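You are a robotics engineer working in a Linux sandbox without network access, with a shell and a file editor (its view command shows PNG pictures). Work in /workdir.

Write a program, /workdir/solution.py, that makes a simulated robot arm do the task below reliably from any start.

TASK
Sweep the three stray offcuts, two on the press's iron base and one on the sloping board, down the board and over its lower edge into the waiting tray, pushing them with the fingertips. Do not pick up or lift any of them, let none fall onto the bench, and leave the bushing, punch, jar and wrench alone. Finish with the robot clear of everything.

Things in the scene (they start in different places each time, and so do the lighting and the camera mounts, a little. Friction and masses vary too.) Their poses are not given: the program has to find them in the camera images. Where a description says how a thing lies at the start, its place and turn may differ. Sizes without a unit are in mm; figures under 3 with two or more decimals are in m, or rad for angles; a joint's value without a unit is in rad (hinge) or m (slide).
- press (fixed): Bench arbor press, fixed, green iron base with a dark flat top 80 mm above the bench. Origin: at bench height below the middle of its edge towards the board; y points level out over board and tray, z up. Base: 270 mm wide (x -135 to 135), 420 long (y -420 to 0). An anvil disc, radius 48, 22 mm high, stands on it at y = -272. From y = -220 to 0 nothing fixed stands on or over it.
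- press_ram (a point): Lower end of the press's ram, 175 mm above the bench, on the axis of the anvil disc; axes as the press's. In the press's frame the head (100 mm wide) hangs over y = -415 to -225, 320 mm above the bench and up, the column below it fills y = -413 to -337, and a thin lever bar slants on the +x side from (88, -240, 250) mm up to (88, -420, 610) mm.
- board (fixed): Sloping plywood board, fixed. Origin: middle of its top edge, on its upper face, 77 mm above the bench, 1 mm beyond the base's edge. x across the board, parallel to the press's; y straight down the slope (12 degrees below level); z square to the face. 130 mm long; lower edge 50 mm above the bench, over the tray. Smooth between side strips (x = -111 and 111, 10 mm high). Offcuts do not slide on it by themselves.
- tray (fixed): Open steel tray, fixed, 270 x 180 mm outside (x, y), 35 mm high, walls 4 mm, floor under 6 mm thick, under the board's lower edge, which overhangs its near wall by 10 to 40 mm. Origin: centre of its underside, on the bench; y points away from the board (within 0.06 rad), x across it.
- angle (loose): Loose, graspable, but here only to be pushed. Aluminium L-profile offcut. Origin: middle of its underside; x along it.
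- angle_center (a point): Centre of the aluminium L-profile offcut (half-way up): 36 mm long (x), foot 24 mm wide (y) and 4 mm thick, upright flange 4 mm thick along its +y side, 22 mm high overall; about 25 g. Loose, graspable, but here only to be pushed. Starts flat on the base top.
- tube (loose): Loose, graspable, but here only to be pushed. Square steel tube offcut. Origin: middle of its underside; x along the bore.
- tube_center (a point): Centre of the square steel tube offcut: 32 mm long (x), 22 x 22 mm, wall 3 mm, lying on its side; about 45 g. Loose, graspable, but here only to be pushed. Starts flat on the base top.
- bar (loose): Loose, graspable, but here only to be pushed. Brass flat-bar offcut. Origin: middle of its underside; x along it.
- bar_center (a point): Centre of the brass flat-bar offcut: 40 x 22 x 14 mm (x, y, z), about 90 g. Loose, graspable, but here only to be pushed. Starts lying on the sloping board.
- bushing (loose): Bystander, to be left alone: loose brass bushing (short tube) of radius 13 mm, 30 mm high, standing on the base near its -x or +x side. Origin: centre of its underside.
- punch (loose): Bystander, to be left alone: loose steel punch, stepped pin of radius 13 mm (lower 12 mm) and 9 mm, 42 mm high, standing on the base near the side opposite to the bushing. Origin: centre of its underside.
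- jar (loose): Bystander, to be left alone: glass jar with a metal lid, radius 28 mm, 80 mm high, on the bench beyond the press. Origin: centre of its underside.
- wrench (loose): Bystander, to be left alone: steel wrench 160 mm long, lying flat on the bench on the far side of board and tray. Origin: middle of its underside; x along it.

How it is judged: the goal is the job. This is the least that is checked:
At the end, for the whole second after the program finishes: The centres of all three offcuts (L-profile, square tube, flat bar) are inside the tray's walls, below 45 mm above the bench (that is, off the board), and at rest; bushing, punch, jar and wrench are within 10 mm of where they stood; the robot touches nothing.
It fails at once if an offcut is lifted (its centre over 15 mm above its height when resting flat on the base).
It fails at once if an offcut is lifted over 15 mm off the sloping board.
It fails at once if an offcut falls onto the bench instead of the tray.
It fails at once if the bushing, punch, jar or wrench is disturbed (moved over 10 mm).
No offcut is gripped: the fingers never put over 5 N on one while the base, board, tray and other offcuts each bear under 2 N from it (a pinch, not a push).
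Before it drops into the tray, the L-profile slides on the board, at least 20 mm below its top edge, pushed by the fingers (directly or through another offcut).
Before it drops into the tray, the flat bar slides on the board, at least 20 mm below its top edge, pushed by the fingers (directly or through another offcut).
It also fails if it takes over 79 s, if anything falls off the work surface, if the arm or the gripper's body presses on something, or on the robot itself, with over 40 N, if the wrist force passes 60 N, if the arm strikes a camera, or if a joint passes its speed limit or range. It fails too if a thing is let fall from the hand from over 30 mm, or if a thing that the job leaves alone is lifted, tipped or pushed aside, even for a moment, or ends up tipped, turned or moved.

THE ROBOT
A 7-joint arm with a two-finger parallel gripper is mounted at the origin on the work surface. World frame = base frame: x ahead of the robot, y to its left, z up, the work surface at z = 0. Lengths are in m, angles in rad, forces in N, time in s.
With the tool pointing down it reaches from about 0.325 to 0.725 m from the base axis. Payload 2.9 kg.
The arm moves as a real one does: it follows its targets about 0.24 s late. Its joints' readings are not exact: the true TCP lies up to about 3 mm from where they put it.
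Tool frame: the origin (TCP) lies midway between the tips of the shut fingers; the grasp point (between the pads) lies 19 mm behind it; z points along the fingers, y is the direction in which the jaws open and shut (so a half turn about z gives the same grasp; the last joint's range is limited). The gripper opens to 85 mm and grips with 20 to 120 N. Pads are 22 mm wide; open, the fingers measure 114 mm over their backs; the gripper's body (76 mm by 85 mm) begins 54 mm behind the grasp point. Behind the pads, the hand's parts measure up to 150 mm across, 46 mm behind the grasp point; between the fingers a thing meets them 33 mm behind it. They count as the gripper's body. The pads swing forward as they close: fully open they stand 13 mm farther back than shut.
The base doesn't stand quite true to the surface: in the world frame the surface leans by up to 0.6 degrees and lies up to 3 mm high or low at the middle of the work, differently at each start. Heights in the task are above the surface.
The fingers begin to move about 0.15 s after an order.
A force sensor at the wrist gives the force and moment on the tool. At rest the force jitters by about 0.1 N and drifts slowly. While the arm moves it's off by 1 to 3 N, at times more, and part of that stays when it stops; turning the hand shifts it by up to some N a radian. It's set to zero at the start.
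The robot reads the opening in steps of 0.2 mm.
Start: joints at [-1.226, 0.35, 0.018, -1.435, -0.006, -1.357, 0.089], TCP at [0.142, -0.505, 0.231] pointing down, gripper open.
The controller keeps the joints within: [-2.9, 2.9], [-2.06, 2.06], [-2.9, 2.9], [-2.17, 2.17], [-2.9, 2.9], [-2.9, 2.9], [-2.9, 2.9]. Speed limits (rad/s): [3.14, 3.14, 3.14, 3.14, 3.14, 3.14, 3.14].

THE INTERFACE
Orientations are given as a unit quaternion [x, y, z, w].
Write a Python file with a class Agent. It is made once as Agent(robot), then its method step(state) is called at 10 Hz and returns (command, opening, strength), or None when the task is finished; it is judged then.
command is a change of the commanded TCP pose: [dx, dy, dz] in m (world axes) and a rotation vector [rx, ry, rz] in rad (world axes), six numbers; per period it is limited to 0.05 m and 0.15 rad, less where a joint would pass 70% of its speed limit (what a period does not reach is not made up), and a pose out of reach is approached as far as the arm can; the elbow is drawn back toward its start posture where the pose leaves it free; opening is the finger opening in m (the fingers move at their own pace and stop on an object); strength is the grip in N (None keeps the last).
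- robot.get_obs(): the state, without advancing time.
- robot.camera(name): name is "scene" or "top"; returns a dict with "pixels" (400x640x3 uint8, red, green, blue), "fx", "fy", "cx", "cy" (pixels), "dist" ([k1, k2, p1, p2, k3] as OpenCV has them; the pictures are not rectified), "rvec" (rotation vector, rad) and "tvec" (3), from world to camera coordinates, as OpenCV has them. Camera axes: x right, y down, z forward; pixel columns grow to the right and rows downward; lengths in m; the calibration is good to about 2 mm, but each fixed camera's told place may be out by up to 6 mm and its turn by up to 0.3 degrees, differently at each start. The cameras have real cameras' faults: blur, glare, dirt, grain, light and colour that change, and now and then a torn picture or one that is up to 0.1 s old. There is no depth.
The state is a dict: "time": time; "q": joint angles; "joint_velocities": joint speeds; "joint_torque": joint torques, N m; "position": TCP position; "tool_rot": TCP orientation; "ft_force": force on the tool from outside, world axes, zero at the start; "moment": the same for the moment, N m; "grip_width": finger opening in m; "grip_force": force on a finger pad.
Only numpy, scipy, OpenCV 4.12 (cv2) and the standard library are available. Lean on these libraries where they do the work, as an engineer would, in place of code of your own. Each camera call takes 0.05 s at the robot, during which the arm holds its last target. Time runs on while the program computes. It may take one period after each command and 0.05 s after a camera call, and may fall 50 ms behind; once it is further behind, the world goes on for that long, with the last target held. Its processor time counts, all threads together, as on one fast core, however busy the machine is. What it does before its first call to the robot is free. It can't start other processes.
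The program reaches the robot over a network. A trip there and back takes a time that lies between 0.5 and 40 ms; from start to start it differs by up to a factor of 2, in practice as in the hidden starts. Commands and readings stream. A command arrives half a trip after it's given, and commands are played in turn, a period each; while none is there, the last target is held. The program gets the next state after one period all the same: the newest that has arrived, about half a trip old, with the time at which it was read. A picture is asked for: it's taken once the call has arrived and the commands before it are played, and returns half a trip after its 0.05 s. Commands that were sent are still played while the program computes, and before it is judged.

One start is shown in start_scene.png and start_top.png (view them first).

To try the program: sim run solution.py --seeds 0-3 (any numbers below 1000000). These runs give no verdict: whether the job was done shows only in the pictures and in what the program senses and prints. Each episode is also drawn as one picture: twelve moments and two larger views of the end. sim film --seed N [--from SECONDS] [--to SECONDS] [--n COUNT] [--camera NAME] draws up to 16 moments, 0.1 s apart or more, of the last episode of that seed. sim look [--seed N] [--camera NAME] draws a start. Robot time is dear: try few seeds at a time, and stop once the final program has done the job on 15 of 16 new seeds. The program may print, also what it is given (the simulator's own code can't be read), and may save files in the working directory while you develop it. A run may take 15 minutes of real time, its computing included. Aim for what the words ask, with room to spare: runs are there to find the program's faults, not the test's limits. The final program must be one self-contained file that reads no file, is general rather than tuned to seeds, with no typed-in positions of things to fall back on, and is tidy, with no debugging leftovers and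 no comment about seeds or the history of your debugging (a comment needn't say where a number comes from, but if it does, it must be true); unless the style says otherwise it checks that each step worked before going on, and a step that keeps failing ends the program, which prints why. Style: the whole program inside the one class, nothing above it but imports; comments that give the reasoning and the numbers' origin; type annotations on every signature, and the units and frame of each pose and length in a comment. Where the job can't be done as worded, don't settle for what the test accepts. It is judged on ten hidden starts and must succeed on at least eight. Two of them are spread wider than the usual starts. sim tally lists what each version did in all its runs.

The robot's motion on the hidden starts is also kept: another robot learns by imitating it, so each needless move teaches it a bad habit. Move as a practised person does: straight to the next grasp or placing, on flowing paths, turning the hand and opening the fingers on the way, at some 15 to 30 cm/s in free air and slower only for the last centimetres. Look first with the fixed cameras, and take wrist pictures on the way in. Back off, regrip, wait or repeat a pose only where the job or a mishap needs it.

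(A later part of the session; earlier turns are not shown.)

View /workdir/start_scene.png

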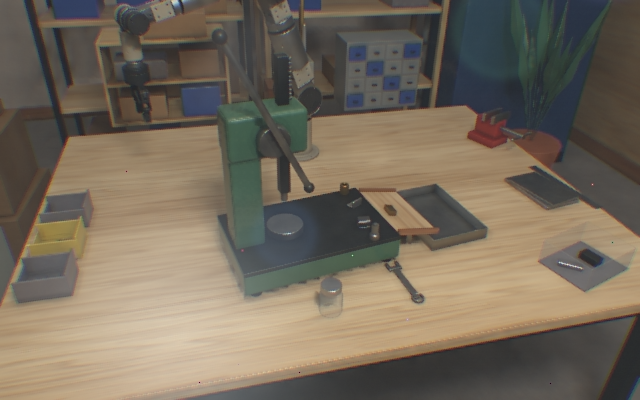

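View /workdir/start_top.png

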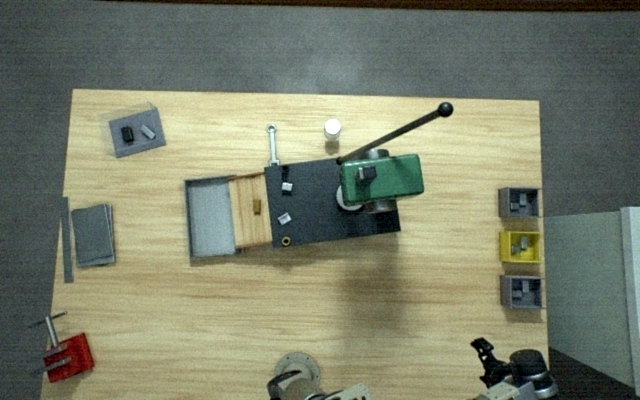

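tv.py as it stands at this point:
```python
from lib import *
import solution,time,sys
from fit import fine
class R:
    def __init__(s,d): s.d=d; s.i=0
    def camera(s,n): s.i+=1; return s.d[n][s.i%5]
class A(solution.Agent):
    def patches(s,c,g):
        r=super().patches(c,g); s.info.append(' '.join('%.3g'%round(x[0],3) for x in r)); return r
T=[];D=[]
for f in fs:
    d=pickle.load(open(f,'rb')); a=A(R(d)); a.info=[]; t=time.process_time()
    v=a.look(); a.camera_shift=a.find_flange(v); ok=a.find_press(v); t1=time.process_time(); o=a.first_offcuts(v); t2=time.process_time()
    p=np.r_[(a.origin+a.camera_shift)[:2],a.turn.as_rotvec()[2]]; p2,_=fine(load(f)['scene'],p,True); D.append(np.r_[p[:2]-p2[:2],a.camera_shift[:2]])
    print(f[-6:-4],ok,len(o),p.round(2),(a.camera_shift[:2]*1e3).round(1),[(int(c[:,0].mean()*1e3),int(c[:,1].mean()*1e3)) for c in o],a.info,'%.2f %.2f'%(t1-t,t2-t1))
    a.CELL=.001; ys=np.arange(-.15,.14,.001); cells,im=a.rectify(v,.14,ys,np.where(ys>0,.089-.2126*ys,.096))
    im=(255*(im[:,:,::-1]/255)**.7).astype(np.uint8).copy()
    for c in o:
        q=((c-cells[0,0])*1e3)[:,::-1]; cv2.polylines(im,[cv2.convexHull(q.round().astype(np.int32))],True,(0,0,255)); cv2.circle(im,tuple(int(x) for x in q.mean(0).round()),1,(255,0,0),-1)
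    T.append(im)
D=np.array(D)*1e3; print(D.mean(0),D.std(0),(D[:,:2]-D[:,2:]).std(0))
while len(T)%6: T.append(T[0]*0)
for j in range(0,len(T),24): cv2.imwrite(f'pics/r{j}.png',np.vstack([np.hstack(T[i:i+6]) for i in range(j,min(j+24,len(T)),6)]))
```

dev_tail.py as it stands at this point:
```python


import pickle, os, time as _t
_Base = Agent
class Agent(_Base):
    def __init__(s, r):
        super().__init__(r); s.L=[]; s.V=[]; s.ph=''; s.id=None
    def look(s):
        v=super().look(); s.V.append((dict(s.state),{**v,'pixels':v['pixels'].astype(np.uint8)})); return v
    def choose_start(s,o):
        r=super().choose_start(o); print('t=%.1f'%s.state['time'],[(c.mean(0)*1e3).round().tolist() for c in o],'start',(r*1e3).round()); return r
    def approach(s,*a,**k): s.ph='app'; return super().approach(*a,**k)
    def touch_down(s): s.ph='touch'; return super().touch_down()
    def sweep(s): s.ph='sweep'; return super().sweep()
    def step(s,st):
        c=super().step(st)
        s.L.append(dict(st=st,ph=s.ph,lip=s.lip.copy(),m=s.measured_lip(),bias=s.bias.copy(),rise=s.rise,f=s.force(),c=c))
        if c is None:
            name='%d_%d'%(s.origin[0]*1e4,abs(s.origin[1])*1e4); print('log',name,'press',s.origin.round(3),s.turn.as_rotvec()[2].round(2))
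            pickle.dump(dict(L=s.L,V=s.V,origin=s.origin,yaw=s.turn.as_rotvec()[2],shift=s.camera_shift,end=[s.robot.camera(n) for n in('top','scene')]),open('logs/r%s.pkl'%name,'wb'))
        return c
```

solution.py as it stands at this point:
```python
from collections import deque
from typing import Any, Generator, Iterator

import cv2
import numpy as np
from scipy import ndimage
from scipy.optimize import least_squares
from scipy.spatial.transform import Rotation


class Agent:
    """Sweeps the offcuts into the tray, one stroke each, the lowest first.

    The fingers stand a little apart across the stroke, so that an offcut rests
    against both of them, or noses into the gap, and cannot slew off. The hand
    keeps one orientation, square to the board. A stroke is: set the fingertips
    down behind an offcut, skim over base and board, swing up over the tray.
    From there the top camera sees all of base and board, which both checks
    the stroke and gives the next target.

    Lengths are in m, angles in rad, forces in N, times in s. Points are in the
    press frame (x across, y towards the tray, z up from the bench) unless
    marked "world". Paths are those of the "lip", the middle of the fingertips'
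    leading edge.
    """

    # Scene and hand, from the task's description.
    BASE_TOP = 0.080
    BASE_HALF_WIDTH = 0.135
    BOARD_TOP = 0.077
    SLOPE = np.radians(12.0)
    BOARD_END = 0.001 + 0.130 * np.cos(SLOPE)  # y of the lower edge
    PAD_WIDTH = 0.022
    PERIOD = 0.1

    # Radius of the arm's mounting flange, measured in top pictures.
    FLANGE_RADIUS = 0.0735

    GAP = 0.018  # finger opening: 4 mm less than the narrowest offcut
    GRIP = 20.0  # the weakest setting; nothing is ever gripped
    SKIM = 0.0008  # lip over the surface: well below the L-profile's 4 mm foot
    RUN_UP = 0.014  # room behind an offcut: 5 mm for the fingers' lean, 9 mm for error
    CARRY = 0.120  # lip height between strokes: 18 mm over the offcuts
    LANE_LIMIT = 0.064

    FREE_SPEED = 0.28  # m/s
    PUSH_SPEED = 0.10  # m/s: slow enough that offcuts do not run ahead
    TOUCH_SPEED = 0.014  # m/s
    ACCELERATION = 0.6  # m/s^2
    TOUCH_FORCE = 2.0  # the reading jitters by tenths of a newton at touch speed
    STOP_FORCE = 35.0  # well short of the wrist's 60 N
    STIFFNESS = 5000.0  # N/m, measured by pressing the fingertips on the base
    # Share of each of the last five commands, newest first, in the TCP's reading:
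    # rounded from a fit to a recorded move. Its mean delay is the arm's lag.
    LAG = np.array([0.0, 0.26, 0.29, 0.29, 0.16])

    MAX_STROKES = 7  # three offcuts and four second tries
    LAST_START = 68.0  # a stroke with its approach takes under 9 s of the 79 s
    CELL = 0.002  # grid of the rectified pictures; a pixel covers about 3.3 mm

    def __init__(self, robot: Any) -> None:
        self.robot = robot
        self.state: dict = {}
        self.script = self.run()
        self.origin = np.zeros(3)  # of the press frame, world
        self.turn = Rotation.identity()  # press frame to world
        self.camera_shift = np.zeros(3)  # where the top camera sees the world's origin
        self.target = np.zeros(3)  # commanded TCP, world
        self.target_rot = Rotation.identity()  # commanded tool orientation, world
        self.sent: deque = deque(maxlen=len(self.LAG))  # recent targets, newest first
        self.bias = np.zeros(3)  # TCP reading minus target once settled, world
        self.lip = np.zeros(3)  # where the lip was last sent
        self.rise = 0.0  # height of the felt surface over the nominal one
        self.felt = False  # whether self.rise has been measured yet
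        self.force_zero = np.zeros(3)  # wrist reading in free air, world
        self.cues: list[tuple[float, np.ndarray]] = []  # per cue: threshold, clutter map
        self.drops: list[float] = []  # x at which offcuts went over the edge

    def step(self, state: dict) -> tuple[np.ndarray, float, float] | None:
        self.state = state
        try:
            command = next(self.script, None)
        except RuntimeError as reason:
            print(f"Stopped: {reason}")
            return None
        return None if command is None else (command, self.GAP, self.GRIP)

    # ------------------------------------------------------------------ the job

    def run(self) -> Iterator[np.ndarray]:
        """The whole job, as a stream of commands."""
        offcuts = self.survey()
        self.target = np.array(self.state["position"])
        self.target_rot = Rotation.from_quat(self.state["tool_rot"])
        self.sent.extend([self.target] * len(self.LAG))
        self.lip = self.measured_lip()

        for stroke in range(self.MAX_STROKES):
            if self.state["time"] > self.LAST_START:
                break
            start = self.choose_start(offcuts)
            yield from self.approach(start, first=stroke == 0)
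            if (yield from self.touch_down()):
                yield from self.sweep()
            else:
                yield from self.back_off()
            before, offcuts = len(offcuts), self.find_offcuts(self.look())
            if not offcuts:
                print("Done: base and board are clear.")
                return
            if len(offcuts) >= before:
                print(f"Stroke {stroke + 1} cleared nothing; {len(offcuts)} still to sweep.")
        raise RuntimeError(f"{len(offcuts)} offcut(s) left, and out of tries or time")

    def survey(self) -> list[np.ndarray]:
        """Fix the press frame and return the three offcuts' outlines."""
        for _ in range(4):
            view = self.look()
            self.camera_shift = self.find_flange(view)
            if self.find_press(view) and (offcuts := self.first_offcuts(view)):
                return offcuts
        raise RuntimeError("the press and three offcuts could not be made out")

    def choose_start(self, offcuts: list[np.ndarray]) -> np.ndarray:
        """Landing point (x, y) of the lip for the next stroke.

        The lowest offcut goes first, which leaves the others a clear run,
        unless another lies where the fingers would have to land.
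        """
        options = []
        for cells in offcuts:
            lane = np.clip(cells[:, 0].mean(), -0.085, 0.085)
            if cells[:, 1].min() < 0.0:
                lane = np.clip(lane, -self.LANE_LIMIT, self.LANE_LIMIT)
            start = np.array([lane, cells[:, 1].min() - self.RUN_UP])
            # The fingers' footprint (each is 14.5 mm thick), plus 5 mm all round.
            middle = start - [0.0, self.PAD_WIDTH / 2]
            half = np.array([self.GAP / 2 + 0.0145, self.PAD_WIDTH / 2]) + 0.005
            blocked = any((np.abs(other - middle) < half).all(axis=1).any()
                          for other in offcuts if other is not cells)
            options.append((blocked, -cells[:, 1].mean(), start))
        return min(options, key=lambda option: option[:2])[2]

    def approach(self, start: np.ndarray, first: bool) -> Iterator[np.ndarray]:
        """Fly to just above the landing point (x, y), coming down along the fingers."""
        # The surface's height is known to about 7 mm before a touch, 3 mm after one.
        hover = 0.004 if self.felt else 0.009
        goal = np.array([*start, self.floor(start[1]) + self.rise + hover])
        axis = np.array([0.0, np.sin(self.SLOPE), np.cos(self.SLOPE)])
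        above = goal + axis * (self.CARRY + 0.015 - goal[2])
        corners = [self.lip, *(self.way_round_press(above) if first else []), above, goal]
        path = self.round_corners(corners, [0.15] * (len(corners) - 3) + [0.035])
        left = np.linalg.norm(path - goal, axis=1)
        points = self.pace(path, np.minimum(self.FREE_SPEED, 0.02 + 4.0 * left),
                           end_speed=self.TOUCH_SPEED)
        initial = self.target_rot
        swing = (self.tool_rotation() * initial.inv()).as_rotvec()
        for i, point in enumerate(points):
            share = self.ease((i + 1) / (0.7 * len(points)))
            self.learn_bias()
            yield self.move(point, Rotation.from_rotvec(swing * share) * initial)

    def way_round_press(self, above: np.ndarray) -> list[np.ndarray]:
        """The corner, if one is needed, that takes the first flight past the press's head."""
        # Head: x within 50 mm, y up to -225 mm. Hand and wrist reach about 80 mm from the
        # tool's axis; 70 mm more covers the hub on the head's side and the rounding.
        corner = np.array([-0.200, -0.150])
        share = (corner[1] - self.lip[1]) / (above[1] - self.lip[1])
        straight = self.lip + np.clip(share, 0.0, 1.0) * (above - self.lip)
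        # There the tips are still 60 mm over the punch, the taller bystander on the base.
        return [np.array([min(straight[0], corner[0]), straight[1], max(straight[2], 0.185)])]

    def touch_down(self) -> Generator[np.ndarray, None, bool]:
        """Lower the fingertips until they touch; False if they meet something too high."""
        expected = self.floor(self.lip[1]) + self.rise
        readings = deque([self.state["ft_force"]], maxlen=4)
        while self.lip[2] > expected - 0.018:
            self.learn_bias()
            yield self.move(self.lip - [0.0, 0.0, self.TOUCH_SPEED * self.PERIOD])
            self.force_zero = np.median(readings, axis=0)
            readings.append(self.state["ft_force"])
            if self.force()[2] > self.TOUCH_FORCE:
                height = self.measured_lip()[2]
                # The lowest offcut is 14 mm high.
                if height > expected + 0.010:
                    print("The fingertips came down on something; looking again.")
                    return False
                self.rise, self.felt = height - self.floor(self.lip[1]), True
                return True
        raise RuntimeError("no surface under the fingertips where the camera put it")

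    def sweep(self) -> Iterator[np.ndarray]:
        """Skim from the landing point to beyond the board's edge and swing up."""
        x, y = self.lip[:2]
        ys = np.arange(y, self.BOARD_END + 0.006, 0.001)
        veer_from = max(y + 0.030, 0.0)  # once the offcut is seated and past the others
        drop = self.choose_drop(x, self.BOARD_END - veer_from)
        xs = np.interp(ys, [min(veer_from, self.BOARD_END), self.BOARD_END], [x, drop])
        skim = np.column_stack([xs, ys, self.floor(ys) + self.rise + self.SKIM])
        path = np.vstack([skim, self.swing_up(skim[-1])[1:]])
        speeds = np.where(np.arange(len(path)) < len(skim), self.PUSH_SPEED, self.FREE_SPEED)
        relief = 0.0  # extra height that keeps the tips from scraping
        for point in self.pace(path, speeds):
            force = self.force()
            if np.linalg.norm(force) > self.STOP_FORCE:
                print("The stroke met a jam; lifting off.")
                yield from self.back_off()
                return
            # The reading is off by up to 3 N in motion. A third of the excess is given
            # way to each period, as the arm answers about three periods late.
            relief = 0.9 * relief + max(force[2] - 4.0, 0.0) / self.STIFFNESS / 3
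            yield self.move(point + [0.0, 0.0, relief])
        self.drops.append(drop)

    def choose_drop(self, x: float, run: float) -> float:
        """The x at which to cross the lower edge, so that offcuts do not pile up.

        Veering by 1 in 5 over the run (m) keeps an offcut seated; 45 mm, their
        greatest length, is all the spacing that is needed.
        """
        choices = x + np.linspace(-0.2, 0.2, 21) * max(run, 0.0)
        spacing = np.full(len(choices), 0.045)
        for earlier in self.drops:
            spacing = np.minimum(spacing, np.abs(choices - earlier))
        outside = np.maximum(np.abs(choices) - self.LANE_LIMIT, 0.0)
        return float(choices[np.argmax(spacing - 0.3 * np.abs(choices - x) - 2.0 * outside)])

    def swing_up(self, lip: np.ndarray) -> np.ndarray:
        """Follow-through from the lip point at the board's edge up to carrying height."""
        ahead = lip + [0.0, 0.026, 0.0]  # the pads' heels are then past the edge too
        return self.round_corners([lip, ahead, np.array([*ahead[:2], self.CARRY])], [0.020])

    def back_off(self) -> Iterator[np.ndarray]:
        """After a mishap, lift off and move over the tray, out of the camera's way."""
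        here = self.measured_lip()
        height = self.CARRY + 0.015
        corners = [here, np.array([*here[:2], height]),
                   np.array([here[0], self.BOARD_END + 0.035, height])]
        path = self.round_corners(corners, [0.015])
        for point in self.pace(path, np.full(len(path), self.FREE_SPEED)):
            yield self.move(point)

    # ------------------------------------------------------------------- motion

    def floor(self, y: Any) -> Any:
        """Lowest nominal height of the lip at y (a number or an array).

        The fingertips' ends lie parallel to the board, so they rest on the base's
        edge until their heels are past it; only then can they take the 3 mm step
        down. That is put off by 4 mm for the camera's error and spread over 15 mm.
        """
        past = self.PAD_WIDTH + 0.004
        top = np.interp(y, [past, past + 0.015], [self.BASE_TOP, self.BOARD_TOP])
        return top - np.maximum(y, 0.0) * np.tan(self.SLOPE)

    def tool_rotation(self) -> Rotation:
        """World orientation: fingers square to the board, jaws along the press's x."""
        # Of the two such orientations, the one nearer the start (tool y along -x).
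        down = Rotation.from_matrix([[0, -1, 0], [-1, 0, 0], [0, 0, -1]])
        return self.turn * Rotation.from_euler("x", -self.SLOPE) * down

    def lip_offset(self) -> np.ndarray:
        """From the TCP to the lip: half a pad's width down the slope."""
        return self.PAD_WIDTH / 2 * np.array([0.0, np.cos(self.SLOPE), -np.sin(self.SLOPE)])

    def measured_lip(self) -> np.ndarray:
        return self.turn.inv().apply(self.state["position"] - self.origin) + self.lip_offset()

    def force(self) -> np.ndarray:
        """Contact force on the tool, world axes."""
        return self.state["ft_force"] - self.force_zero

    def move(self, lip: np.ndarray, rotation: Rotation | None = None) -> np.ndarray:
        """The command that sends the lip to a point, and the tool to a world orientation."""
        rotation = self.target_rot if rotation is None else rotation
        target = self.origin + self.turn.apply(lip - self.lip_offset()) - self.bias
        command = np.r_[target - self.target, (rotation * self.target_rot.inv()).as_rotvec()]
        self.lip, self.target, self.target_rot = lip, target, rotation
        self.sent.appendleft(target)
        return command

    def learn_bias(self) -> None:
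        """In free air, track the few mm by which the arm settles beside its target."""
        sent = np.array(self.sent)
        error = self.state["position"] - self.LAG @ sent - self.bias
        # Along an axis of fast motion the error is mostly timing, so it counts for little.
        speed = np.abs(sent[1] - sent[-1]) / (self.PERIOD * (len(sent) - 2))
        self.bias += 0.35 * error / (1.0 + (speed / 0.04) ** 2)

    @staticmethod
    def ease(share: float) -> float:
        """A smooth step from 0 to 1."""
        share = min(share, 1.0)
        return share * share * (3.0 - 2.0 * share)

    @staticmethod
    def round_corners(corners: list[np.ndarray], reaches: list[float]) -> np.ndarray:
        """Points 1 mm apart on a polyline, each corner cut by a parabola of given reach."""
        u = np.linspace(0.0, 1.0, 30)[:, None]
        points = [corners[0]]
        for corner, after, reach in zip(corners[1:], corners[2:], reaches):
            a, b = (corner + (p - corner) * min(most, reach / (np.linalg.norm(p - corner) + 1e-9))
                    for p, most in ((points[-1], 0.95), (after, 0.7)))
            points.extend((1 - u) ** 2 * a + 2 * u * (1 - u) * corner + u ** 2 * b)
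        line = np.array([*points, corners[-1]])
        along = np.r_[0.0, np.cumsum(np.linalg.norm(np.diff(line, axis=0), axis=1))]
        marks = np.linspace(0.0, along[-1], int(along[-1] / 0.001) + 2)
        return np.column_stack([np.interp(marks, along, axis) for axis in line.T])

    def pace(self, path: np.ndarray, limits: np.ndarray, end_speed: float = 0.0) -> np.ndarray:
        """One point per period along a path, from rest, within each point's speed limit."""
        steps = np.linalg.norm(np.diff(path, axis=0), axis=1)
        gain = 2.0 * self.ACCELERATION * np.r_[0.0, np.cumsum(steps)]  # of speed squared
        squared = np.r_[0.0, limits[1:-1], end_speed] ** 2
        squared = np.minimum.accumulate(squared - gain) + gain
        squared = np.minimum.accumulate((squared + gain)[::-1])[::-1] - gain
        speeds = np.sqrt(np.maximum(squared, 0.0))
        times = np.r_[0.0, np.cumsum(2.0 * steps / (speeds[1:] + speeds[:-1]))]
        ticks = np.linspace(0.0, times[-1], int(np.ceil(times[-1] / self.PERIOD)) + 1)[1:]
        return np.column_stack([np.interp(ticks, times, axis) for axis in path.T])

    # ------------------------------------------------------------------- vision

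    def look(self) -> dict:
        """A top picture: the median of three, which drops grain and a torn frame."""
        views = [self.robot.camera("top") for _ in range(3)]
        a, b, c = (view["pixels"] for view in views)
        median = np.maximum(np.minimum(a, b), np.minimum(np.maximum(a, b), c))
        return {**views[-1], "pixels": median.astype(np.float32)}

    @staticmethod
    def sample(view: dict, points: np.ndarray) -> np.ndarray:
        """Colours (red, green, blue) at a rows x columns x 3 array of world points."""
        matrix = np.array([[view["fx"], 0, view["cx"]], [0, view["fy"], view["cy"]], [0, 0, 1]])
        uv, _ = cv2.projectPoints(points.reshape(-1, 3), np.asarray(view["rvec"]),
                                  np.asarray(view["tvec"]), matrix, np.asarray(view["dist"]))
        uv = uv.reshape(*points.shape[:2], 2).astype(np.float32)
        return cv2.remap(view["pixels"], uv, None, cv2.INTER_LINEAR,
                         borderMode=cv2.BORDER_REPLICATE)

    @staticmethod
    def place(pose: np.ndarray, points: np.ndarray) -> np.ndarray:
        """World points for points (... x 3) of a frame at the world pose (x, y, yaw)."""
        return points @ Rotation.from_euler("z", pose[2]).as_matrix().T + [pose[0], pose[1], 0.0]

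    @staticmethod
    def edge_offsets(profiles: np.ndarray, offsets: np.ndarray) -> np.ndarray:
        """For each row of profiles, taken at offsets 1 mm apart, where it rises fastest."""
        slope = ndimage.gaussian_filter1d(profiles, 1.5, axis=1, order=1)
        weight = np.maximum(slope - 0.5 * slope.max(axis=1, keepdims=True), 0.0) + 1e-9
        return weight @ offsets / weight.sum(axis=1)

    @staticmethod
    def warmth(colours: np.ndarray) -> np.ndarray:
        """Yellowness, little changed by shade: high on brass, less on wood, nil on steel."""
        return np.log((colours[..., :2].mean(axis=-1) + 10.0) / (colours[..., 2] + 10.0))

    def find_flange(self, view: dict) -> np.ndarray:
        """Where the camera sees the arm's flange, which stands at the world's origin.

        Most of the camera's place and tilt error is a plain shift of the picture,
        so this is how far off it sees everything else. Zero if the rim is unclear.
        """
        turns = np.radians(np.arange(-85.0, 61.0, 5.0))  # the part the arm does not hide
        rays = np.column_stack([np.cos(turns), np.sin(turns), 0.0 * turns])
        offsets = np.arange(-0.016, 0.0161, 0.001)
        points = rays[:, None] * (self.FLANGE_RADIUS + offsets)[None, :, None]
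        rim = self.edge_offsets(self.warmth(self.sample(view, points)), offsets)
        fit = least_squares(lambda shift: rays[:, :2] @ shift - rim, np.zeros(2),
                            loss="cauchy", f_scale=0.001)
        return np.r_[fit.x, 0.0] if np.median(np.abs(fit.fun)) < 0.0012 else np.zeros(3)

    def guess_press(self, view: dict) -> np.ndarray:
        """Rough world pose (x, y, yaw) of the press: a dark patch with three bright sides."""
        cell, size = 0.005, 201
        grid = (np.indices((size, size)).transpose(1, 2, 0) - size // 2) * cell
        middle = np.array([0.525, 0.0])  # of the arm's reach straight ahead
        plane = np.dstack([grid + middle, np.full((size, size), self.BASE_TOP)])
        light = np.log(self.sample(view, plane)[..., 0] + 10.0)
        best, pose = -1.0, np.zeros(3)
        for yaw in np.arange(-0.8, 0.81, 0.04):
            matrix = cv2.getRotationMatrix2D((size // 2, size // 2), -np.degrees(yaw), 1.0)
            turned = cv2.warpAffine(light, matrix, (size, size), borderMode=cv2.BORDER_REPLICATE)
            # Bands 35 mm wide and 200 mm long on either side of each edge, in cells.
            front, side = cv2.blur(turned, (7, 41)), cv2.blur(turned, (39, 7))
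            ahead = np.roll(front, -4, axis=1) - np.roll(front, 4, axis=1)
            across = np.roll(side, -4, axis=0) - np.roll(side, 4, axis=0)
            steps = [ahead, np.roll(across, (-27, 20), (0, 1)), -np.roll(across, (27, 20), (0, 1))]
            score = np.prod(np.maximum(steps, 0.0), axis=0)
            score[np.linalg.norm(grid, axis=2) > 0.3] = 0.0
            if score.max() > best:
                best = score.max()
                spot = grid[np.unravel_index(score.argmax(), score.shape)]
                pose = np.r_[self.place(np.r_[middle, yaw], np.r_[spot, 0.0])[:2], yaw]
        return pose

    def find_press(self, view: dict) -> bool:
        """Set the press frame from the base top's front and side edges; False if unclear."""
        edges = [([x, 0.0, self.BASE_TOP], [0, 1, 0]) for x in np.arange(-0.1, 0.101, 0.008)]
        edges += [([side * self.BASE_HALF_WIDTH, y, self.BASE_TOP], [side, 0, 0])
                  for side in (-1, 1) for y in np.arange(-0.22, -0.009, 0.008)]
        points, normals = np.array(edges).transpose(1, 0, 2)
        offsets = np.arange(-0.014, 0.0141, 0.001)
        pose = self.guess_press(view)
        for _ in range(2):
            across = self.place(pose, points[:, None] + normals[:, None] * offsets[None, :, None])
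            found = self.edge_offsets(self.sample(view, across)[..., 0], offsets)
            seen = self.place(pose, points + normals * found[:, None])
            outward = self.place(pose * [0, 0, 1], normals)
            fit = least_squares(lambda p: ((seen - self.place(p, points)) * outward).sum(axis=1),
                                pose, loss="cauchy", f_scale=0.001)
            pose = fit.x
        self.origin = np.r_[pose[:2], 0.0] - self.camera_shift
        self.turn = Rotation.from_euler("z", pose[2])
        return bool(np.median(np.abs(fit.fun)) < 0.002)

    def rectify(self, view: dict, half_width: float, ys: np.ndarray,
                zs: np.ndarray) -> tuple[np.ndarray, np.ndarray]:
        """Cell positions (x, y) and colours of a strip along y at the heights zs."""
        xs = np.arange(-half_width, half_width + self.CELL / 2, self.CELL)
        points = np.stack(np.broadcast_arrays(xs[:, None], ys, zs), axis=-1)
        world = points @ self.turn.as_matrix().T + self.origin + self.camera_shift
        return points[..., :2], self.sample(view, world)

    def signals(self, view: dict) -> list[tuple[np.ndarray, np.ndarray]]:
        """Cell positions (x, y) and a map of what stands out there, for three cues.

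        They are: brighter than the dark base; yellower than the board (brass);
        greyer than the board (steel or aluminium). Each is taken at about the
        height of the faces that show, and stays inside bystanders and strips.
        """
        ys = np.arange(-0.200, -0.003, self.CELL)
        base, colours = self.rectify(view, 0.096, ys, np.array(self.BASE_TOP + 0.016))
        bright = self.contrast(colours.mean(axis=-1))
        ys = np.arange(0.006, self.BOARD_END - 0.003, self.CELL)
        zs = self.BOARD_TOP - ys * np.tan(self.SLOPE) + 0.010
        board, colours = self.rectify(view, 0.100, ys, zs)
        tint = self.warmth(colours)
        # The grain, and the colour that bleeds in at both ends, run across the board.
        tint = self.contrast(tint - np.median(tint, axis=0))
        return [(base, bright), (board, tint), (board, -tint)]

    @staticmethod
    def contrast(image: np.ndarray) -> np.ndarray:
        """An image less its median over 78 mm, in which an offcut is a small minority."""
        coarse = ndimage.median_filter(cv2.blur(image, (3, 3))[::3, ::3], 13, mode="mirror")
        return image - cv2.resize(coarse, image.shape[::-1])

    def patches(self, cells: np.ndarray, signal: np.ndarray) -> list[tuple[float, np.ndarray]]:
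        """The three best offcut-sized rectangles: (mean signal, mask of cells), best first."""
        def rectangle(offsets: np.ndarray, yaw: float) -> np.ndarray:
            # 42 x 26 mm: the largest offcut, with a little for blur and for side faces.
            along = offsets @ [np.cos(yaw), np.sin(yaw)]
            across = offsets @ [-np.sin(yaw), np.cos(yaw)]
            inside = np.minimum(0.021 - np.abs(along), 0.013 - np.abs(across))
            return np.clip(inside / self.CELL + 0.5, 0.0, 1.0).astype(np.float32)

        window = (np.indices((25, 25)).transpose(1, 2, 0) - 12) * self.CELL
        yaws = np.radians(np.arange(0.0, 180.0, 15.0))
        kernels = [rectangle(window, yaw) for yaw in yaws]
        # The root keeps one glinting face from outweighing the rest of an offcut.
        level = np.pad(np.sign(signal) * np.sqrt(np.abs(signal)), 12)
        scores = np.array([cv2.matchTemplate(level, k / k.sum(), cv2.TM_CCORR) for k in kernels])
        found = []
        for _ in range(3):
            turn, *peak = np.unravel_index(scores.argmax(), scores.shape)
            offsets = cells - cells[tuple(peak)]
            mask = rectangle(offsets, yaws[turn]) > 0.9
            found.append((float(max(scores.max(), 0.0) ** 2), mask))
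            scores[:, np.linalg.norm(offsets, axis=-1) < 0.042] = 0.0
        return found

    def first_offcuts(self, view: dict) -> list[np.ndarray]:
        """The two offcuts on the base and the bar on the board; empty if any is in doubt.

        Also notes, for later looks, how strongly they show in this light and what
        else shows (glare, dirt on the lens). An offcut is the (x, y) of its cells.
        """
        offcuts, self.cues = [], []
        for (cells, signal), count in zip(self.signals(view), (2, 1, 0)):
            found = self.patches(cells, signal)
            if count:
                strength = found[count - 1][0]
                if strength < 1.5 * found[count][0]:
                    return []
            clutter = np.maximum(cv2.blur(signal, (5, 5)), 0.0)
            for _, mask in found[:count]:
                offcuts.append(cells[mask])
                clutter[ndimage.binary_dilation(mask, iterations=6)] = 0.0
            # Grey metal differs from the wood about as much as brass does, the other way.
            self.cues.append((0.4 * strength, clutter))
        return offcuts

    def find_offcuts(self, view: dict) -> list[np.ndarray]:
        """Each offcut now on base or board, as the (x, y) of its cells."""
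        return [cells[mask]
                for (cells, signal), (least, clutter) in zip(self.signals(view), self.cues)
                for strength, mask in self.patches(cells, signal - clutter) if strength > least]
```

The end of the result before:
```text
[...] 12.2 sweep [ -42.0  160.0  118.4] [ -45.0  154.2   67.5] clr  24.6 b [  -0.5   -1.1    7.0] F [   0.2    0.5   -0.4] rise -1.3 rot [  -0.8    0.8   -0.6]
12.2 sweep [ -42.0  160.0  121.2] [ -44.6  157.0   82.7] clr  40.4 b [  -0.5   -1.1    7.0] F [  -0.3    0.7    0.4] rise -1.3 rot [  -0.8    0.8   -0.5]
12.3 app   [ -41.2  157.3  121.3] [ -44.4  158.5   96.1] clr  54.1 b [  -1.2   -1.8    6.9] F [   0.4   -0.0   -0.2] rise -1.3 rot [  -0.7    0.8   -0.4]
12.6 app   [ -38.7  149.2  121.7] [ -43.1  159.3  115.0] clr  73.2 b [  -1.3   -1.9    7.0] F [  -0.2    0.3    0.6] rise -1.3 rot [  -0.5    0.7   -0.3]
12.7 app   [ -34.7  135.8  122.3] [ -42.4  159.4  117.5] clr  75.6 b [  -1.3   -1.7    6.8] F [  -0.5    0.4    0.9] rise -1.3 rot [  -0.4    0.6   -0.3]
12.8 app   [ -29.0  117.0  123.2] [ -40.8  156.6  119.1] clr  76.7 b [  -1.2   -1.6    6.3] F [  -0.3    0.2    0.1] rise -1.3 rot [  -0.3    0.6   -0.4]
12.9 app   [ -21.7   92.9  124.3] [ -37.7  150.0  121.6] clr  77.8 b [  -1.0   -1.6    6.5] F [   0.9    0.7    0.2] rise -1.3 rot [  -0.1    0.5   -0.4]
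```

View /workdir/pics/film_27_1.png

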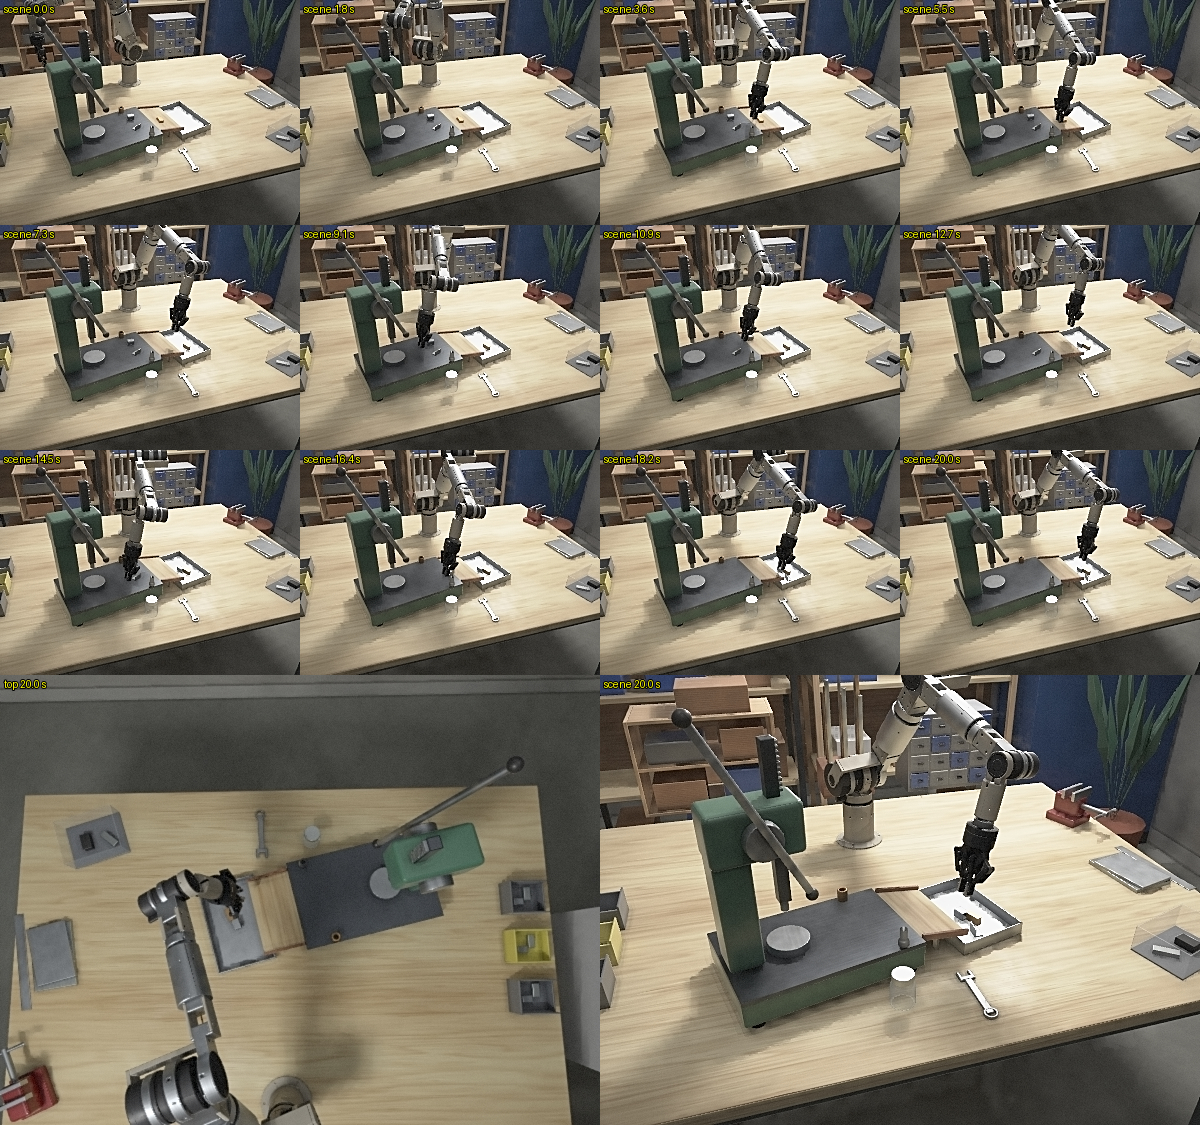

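```bash
cd /workdir; python3 - <<'E'
s=open('solution.py').read()
def between(a,b,new):
    global s
    i=s.index(a); j=s.index(b,i) if b else len(s); s=s[:i]+new+s[j:]
def rep(a,b):
    global s
    assert a in s,a
    s=s.replace(a,b)
rep("from typing import Any, Generator, Iterator","from typing import Any, Generator, Iterator, NamedTuple")
rep("    # Scene and hand, from",'''    class Offcut(NamedTuple):
        cells: np.ndarray  # (x, y) of the grid cells that it covers
        kind: str  # "bar", "tube" or "angle"; grey metal in doubt counts as "angle"

    # Scene and hand, from''')
rep("    SKIM = 0.0008  # lip over the surface: well below the L-profile's 4 mm foot\n",
'''    # Lip over the surface. The pads are sticky, so they are kept off it: half-way up the
    # bar, and half-way up the L-profile's 4 mm foot (its flange could slip between them).
    SKIM = {"bar": 0.007, "tube": 0.007, "angle": 0.002}
''')
rep("STIFFNESS = 5000.0","STIFFNESS = 3000.0")
rep("        self.felt = False  # whether self.rise has been measured yet\n","        self.felt = False  # whether self.rise has been measured on the base\n        self.tube_start = np.zeros(2)  # (x, y) of the tube in the first picture\n")
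between("        for stroke in range(self.MAX","    def way_round_press",'''        missed = False
        for stroke in range(self.MAX_STROKES):
            if self.state["time"] > self.LAST_START:
                break
            kind, start = self.choose_stroke(offcuts)
            # The surface's height is known to about 7 mm, which does for the bar. One
            # touch behind the tube then gives it closely enough for the L-profile.
            touch = missed or not (self.felt or kind == "bar")
            landed = yield from self.approach(start, 0.009 if touch else self.SKIM[kind],
                                              first=stroke == 0)
            if landed and touch:
                landed = yield from self.touch_down()
            if not (landed and (yield from self.sweep(self.SKIM[kind]))):
                print("The fingers met something solid; lifting off to look again.")
                yield from self.back_off()
            before, offcuts = len(offcuts), self.find_offcuts(self.look())
            if not offcuts:
                print("Done: base and board are clear.")
                return
            missed = len(offcuts) >= before
            if missed:
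                print(f"Stroke {stroke + 1} cleared nothing; {len(offcuts)} still to sweep.")
        raise RuntimeError(f"{len(offcuts)} offcut(s) left, and out of tries or time")

    def survey(self) -> list[Offcut]:
        """Fix the press frame and find the three offcuts."""
        for _ in range(4):
            view = self.look()
            self.camera_shift = self.find_flange(view)
            if self.find_press(view) and self.learn_cues(view):
                offcuts = self.find_offcuts(view)
                if len(offcuts) == 3:
                    return offcuts
        raise RuntimeError("the press and three offcuts could not be made out")

    def choose_stroke(self, offcuts: list[Offcut]) -> tuple[str, np.ndarray]:
        """The kind of offcut to sweep next, and the lip's landing point (x, y).

        What lies on the board goes first, which leaves the others a clear run, then
        the tube. An offcut waits while another lies where the fingers would land.
        """
        options = []
        for offcut in offcuts:
            x, y = offcut.cells.mean(axis=0)
            rear = offcut.cells[:, 1].min()
            limit = self.BASE_LANE if rear < 0.0 else self.BOARD_LANE
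            start = np.array([np.clip(x, -limit, limit), rear - self.RUN_UP])
            # The fingers' footprint (each is 14.5 mm thick), plus 4 mm all round.
            middle = start - [0.0, self.PAD_WIDTH / 2]
            half = np.array([self.GAP / 2 + 0.0145, self.PAD_WIDTH / 2]) + 0.004
            blocked = any((np.abs(other.cells - middle) < half).all(axis=1).any()
                          for other in offcuts if other is not offcut)
            options.append(((blocked, -max(y, 0.0), offcut.kind != "tube"), offcut.kind, start))
        return min(options, key=lambda option: option[0])[1:]

    def approach(self, start: np.ndarray, height: float,
                 first: bool) -> Generator[np.ndarray, None, bool]:
        """Fly to a height over the landing point (x, y); False if something is in the way."""
        goal = np.array([*start, self.floor(start[1]) + self.rise + height])
        # Coming down along the leaning fingers keeps them off the offcut ahead.
        axis = np.array([0.0, np.sin(self.SLOPE), np.cos(self.SLOPE)])
        above = goal + axis * (self.CARRY + 0.015 - goal[2])
        corners = [self.lip, *(self.way_round_press(above) if first else []), above, goal]
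        path = self.round_corners(corners, [0.15] * (len(corners) - 3) + [0.035])
        left = np.linalg.norm(path - goal, axis=1)
        points = self.pace(path, np.minimum(self.FREE_SPEED, 0.02 + 4.0 * left),
                           end_speed=self.TOUCH_SPEED)
        initial = self.target_rot
        swing = (self.tool_rotation() * initial.inv()).as_rotvec()
        readings = []
        for i, point in enumerate(points):
            if np.linalg.norm(self.force()) > self.STOP_FORCE:
                return False
            readings.append(self.state["ft_force"])
            share = self.ease((i + 1) / (0.7 * len(points)))
            self.learn_bias()
            yield self.move(point, Rotation.from_rotvec(swing * share) * initial)
        self.force_zero = np.median(readings[-5:], axis=0)
        return True

''')
between("    def touch_down","    def choose_drop",'''    def touch_down(self) -> Generator[np.ndarray, None, bool]:
        """Lower the fingertips until they touch; False if they meet something too high."""
        expected = self.floor(self.lip[1]) + self.rise
        while self.lip[2] > expected - 0.018:
            self.learn_bias()
            yield self.move(self.lip - [0.0, 0.0, self.TOUCH_SPEED * self.PERIOD])
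            if self.force()[2] > self.TOUCH_FORCE:
                height = self.measured_lip()[2]
                if height > expected + 0.010:  # the lowest offcut is 14 mm high
                    return False
                self.rise, self.felt = height - self.floor(self.lip[1]), self.lip[1] < 0.0
                return True
        raise RuntimeError("no surface under the fingertips where the camera put it")

    def sweep(self, height: float) -> Generator[np.ndarray, None, bool]:
        """Skim at a height to beyond the board's edge and swing up; False on a jam."""
        x, y = self.lip[:2]
        ys = np.arange(y, self.BOARD_END + 0.006, 0.001)
        veer_from = max(y + 0.030, 0.0)  # once the offcut is seated and past the others
        drop = self.choose_drop(x, self.BOARD_END - veer_from)
        xs = np.interp(ys, [min(veer_from, self.BOARD_END), self.BOARD_END], [x, drop])
        skim = np.column_stack([xs, ys, self.floor(ys) + self.rise + height])
        path = np.vstack([skim, self.swing_up(skim[-1])[1:]])
        speeds = np.where(np.arange(len(path)) < len(skim), self.PUSH_SPEED, self.FREE_SPEED)
        relief = 0.0  # extra height that keeps the tips from scraping
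        for point in self.pace(path, speeds):
            force = self.force()
            if np.linalg.norm(force) > self.STOP_FORCE:
                return False
            # The reading is off by up to 3 N in motion. A third of any excess is given
            # way to each period, as the arm answers about three periods late.
            relief = 0.95 * relief + max(force[2] - 3.0, 0.0) / self.STIFFNESS / 3
            # Tips that are held back must not be lowered to where the slope will be.
            held = max(-self.turn.inv().apply(self.tracking_error())[1], 0.0)
            wait = self.floor(point[1] - held) - self.floor(point[1])
            yield self.move(point + [0.0, 0.0, relief + wait])
        self.drops.append(drop)
        return True

''')
rep("np.abs(choices) - self.LANE_LIMIT","np.abs(choices) - self.BASE_LANE")
rep("    LANE_LIMIT = 0.064\n",'''    # Greatest |x| of a stroke. At the punch's height the fingers reach about 35 mm to each
    # side; this keeps them out of the outer 35 mm of the base, where the bystanders stand.
    BASE_LANE = 0.065
    BOARD_LANE = 0.080  # keeps the fingers 7 mm from the side strips
''')
between("    def learn_bias","        # Along an axis",'''    def tracking_error(self) -> np.ndarray:
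        """TCP reading less what the recent commands should have made of it, world."""
        return self.state["position"] - self.LAG @ np.array(self.sent) - self.bias

    def learn_bias(self) -> None:
        """In free air, track the few mm by which the arm settles beside its target."""
''')
rep("speed = np.abs(sent[1] - sent[-1]) / (self.PERIOD * (len(sent) - 2))","speed = np.abs(self.sent[1] - self.sent[-1]) / (self.PERIOD * (len(self.sent) - 2))")
rep("0.35 * error /","0.25 * self.tracking_error() /")
between("    def first_offcuts",None,'''    def learn_cues(self, view: dict) -> bool:
        """From the first picture, note how offcuts show in this light; False if in doubt.

        Two lie on the base and the bar on the board. Whatever else shows (glare,
        dirt on the lens) is kept as clutter, to be taken off later pictures.
        """
        self.cues = []
        for (cells, signal), count in zip(self.signals(view), (2, 1, 0)):
            found = self.patches(cells, signal)
            # The grey cue keeps the brass one's strength: the wood lies about midway.
            if count:
                strength = found[count - 1][0]
                if strength < 1.5 * found[count][0]:
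                    return False
            clutter = np.maximum(cv2.blur(signal, (5, 5)), 0.0)
            areas = []
            for _, mask in found[:count]:
                around = ndimage.binary_dilation(mask, iterations=6)
                clutter[around] = 0.0
                areas.append(np.sum(signal[around] > 0.5 * np.median(signal[mask])))
            if count == 2:  # the tube covers 704 mm^2, the L-profile 864
                self.tube_start = cells[found[int(np.argmin(areas))][1]].mean(axis=0)
            self.cues.append((0.4 * strength, clutter))
        return True

    def find_offcuts(self, view: dict) -> list[Offcut]:
        """The offcuts that are now on base or board."""
        offcuts = []
        for (cells, signal), (least, clutter), kind in zip(self.signals(view), self.cues,
                                                           ("angle", "bar", "angle")):
            for strength, mask in self.patches(cells, signal - clutter):
                if strength > least:
                    tube = np.linalg.norm(cells[mask].mean(axis=0) - self.tube_start) < 0.015
                    offcuts.append(self.Offcut(cells[mask], "tube" if tube else kind))
        return offcuts
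''')
open('solution.py','w').write(s)
t=open('tv.py').read()
t=t.replace("o=a.first_offcuts(v)","a.learn_cues(v); a.patches=super(A,a).patches; oo=a.find_offcuts(v); o=[x.cells for x in oo]").replace("for c in o:\n","for c,k in oo:\n").replace("True,(0,0,255))","True,(0,255,0) if k=='tube' else (0,0,255))")
open('tv.py','w').write(t)
t=open('dev_tail.py').read()
t=t.replace("choose_start","choose_stroke").replace("[(c.mean(0)*1e3).round().tolist() for c in o],'start',(r*1e3).round()","[(c.kind,*(c.cells.mean(0)*1e3).round().tolist()) for c in o],'start',r[0],(r[1]*1e3).round()").replace("def sweep(s): s.ph='sweep'; return super().sweep()","def sweep(s,h): s.ph='sweep'; return super().sweep(h)")
open('dev_tail.py','w').write(t)
E
python3 tv.py | cut -c1-110;cat solution.py dev_tail.py > dev.py; rm logs/r*; sim run dev.py --seeds 0-1
```

View /workdir/pics/r0.png

```text
00 True 3 [ 0.6  -0.07 -0.21] [6.4 2.3] [(46, -35), (-53, -69), (-17, 54)] ['42.7 39.7 1.12', '0.241 0.034 0.0
01 True 3 [ 0.61 -0.05  0.04] [ 3.1 -2.6] [(-41, -67), (60, -77), (-51, 80)] ['75.8 55.5 1.2', '0.277 0.011 0.
02 True 3 [ 0.62 -0.03 -0.06] [3.5 4.5] [(-29, -91), (42, -47), (-29, 36)] ['86.5 40.9 8.86', '0.105 0.022 0.0
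03 True 3 [ 0.58 -0.03  0.22] [-6.   7.9] [(40, -85), (-41, -73), (24, 47)] ['59.1 33 1.99', '0.212 0.011 0.00
04 True 3 [ 0.46  0.06 -0.06] [-2.9 -4.4] [(52, -91), (-31, -93), (14, 41)] ['70.8 61.7 3.64', '0.411 0.012 0.
05 True 3 [0.5  0.08 0.07] [ 1.2 -3.2] [(54, -71), (-55, -69), (12, 70)] ['63.9 43.2 3.23', '0.417 0.021 0.018
06 True 3 [0.61 0.01 0.06] [-6.   3.1] [(-57, -55), (48, -37), (20, 52)] ['59.9 30.7 2.13', '0.433 0.007 0.004
07 True 3 [ 0.52 -0.04 -0.11] [2.  2.8] [(52, -69), (-51, -67), (6, 48)] ['82.2 39 1.48', '0.201 0.013 0.009',
08 True 3 [0.55 0.08 0.14] [-0.  -2.2] [(-51, -83), (38, -79), (42, 44)] ['65.8 60.5 1.97', '0.441 0.008 0.006
09 True 3 [ 0.61 -0.    0.14] [5.4 4.4] [(-57, -93), (54, -75), (-17, 74)] ['100 73.2 1.79', '0.137 0.02 0.016
10 True 3 [ 0.49 -0.02 -0.23] [0. 0.] [(50, -55), (-43, -53), (48, 46)] ['55.2 38.3 8.35', '0.079 0.005 0.003'
11 True 3 [ 0.47  0.01 -0.02] [-2.5  2. ] [(40, -51), (-27, -45), (38, 33)] ['72.1 39.5 2.75', '0.255 0.021 0.
12 True 3 [ 0.6   0.04 -0.16] [1.7 3.4] [(-41, -87), (42, -67), (16, 79)] ['70.5 50.6 2.83', '0.292 0.013 0.01
13 True 3 [ 0.64  0.01 -0.12] [3.1 4.4] [(40, -63), (-29, -89), (-25, 76)] ['51 44.1 1.6', '0.195 0.025 0.017'
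14 True 3 [0.5  0.06 0.19] [-0.8  2.2] [(44, -81), (-57, -55), (-5, 80)] ['68 41.5 3.81', '0.252 0.017 0.007',
15 True 3 [0.55 0.04 0.06] [-0.9  0.9] [(54, -39), (-39, -75), (48, 58)] ['83.5 55.9 4.46', '0.285 0.013 0.008
16 True 3 [ 0.61  0.01 -0.08] [-4.5 -4.8] [(58, -55), (-33, -85), (44, 48)] ['54.6 45.3 2.29', '0.388 0.026 0.
17 True 3 [ 0.59 -0.03 -0.21] [-6.8  5.8] [(-29, -61), (56, -69), (30, 56)] ['67.3 49.8 1.28', '0.274 0.01 0.0
18 True 3 [ 0.48 -0.02 -0.21] [0.8 3.4] [(26, -49), (-35, -41), (-35, 66)] ['81.4 48.7 4.22', '0.334 0.013 0.0
19 True 3 [ 0.56  0.03 -0.22] [5.4 2.8] [(-43, -69), (48, -67), (-43, 40)] ['46.4 27.9 3.2', '0.446 0.008 0.00
20 True 3 [0.58 0.03 0.01] [-1.9 -5.8] [(52, -45), (-51, -77), (-3, 66)] ['65.6 60.8 2.3', '0.289 0.009 0.008'
21 True 3 [0.63 0.07 0.04] [-0.1  6.3] [(62, -93), (-33, -91), (34, 60)] ['40.9 37.9 4.29', '0.375 0.03 0.01',
22 True 3 [0.6  0.02 0.07] [-1.8 -0.1] [(54, -69), (-57, -65), (-15, 41)] ['53.1 31.3 3.42', '0.377 0.02 0.014
23 True 3 [ 0.63  0.06 -0.2 ] [ 0.4 -0.9] [(38, -63), (-45, -91), (-49, 68)] ['55.7 37.6 3.09', '0.46 0.017 0.
[-3.05493051  0.75263206 -0.05217118  1.34589988] [8.86491022 5.42425942 3.54953143 3.61157384] [8.80969084 4.
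seed 0: ran (18.04 s, 0.09 s of it while the program computed)
  peaks (forces smoothed over 0.04 s; joint_speed as a share of its limit): {'wrist_N': 15.95, 'joint_speed': 0.35}
  printed:
    t=0.0 [('angle', -30.0, -92.0), ('tube', 42.0, -48.0), ('bar', -30.0, 36.0)] start bar [-30.   0.]
    t=5.5 [('angle', -30.0, -92.0), ('tube', 42.0, -48.0)] start tube [ 42. -78.]
    t=11.0 [('angle', -30.0, -92.0)] start angle [ -30. -128.]
    Done: base and board are clear.
    log 6195_316 press [ 0.62  -0.032  0.   ] -0.06
seed 1: ran (18.68 s, 0.15 s of it while the program computed)
  peaks (forces smoothed over 0.04 s; joint_speed as a share of its limit): {'wrist_N': 13.94, 'joint_speed': 0.28}
  printed:
    t=0.0 [('angle', 40.0, -86.0), ('tube', -42.0, -74.0), ('bar', 24.0, 48.0)] start bar [24. 22.]
    t=5.5 [('angle', 40.0, -86.0), ('tube', -42.0, -78.0)] start tube [ -42. -114.]
    t=11.7 [('angle', 40.0, -86.0)] start angle [  40. -122.]
    Done: base and board are clear.
    log 5854_386 press [ 0.585 -0.039  0.   ] 0.22
seed 0 drawn, picture: /workdir/pics/film_29_0.png
seed 1 drawn, picture: /workdir/pics/film_29_1.png
2 run
```

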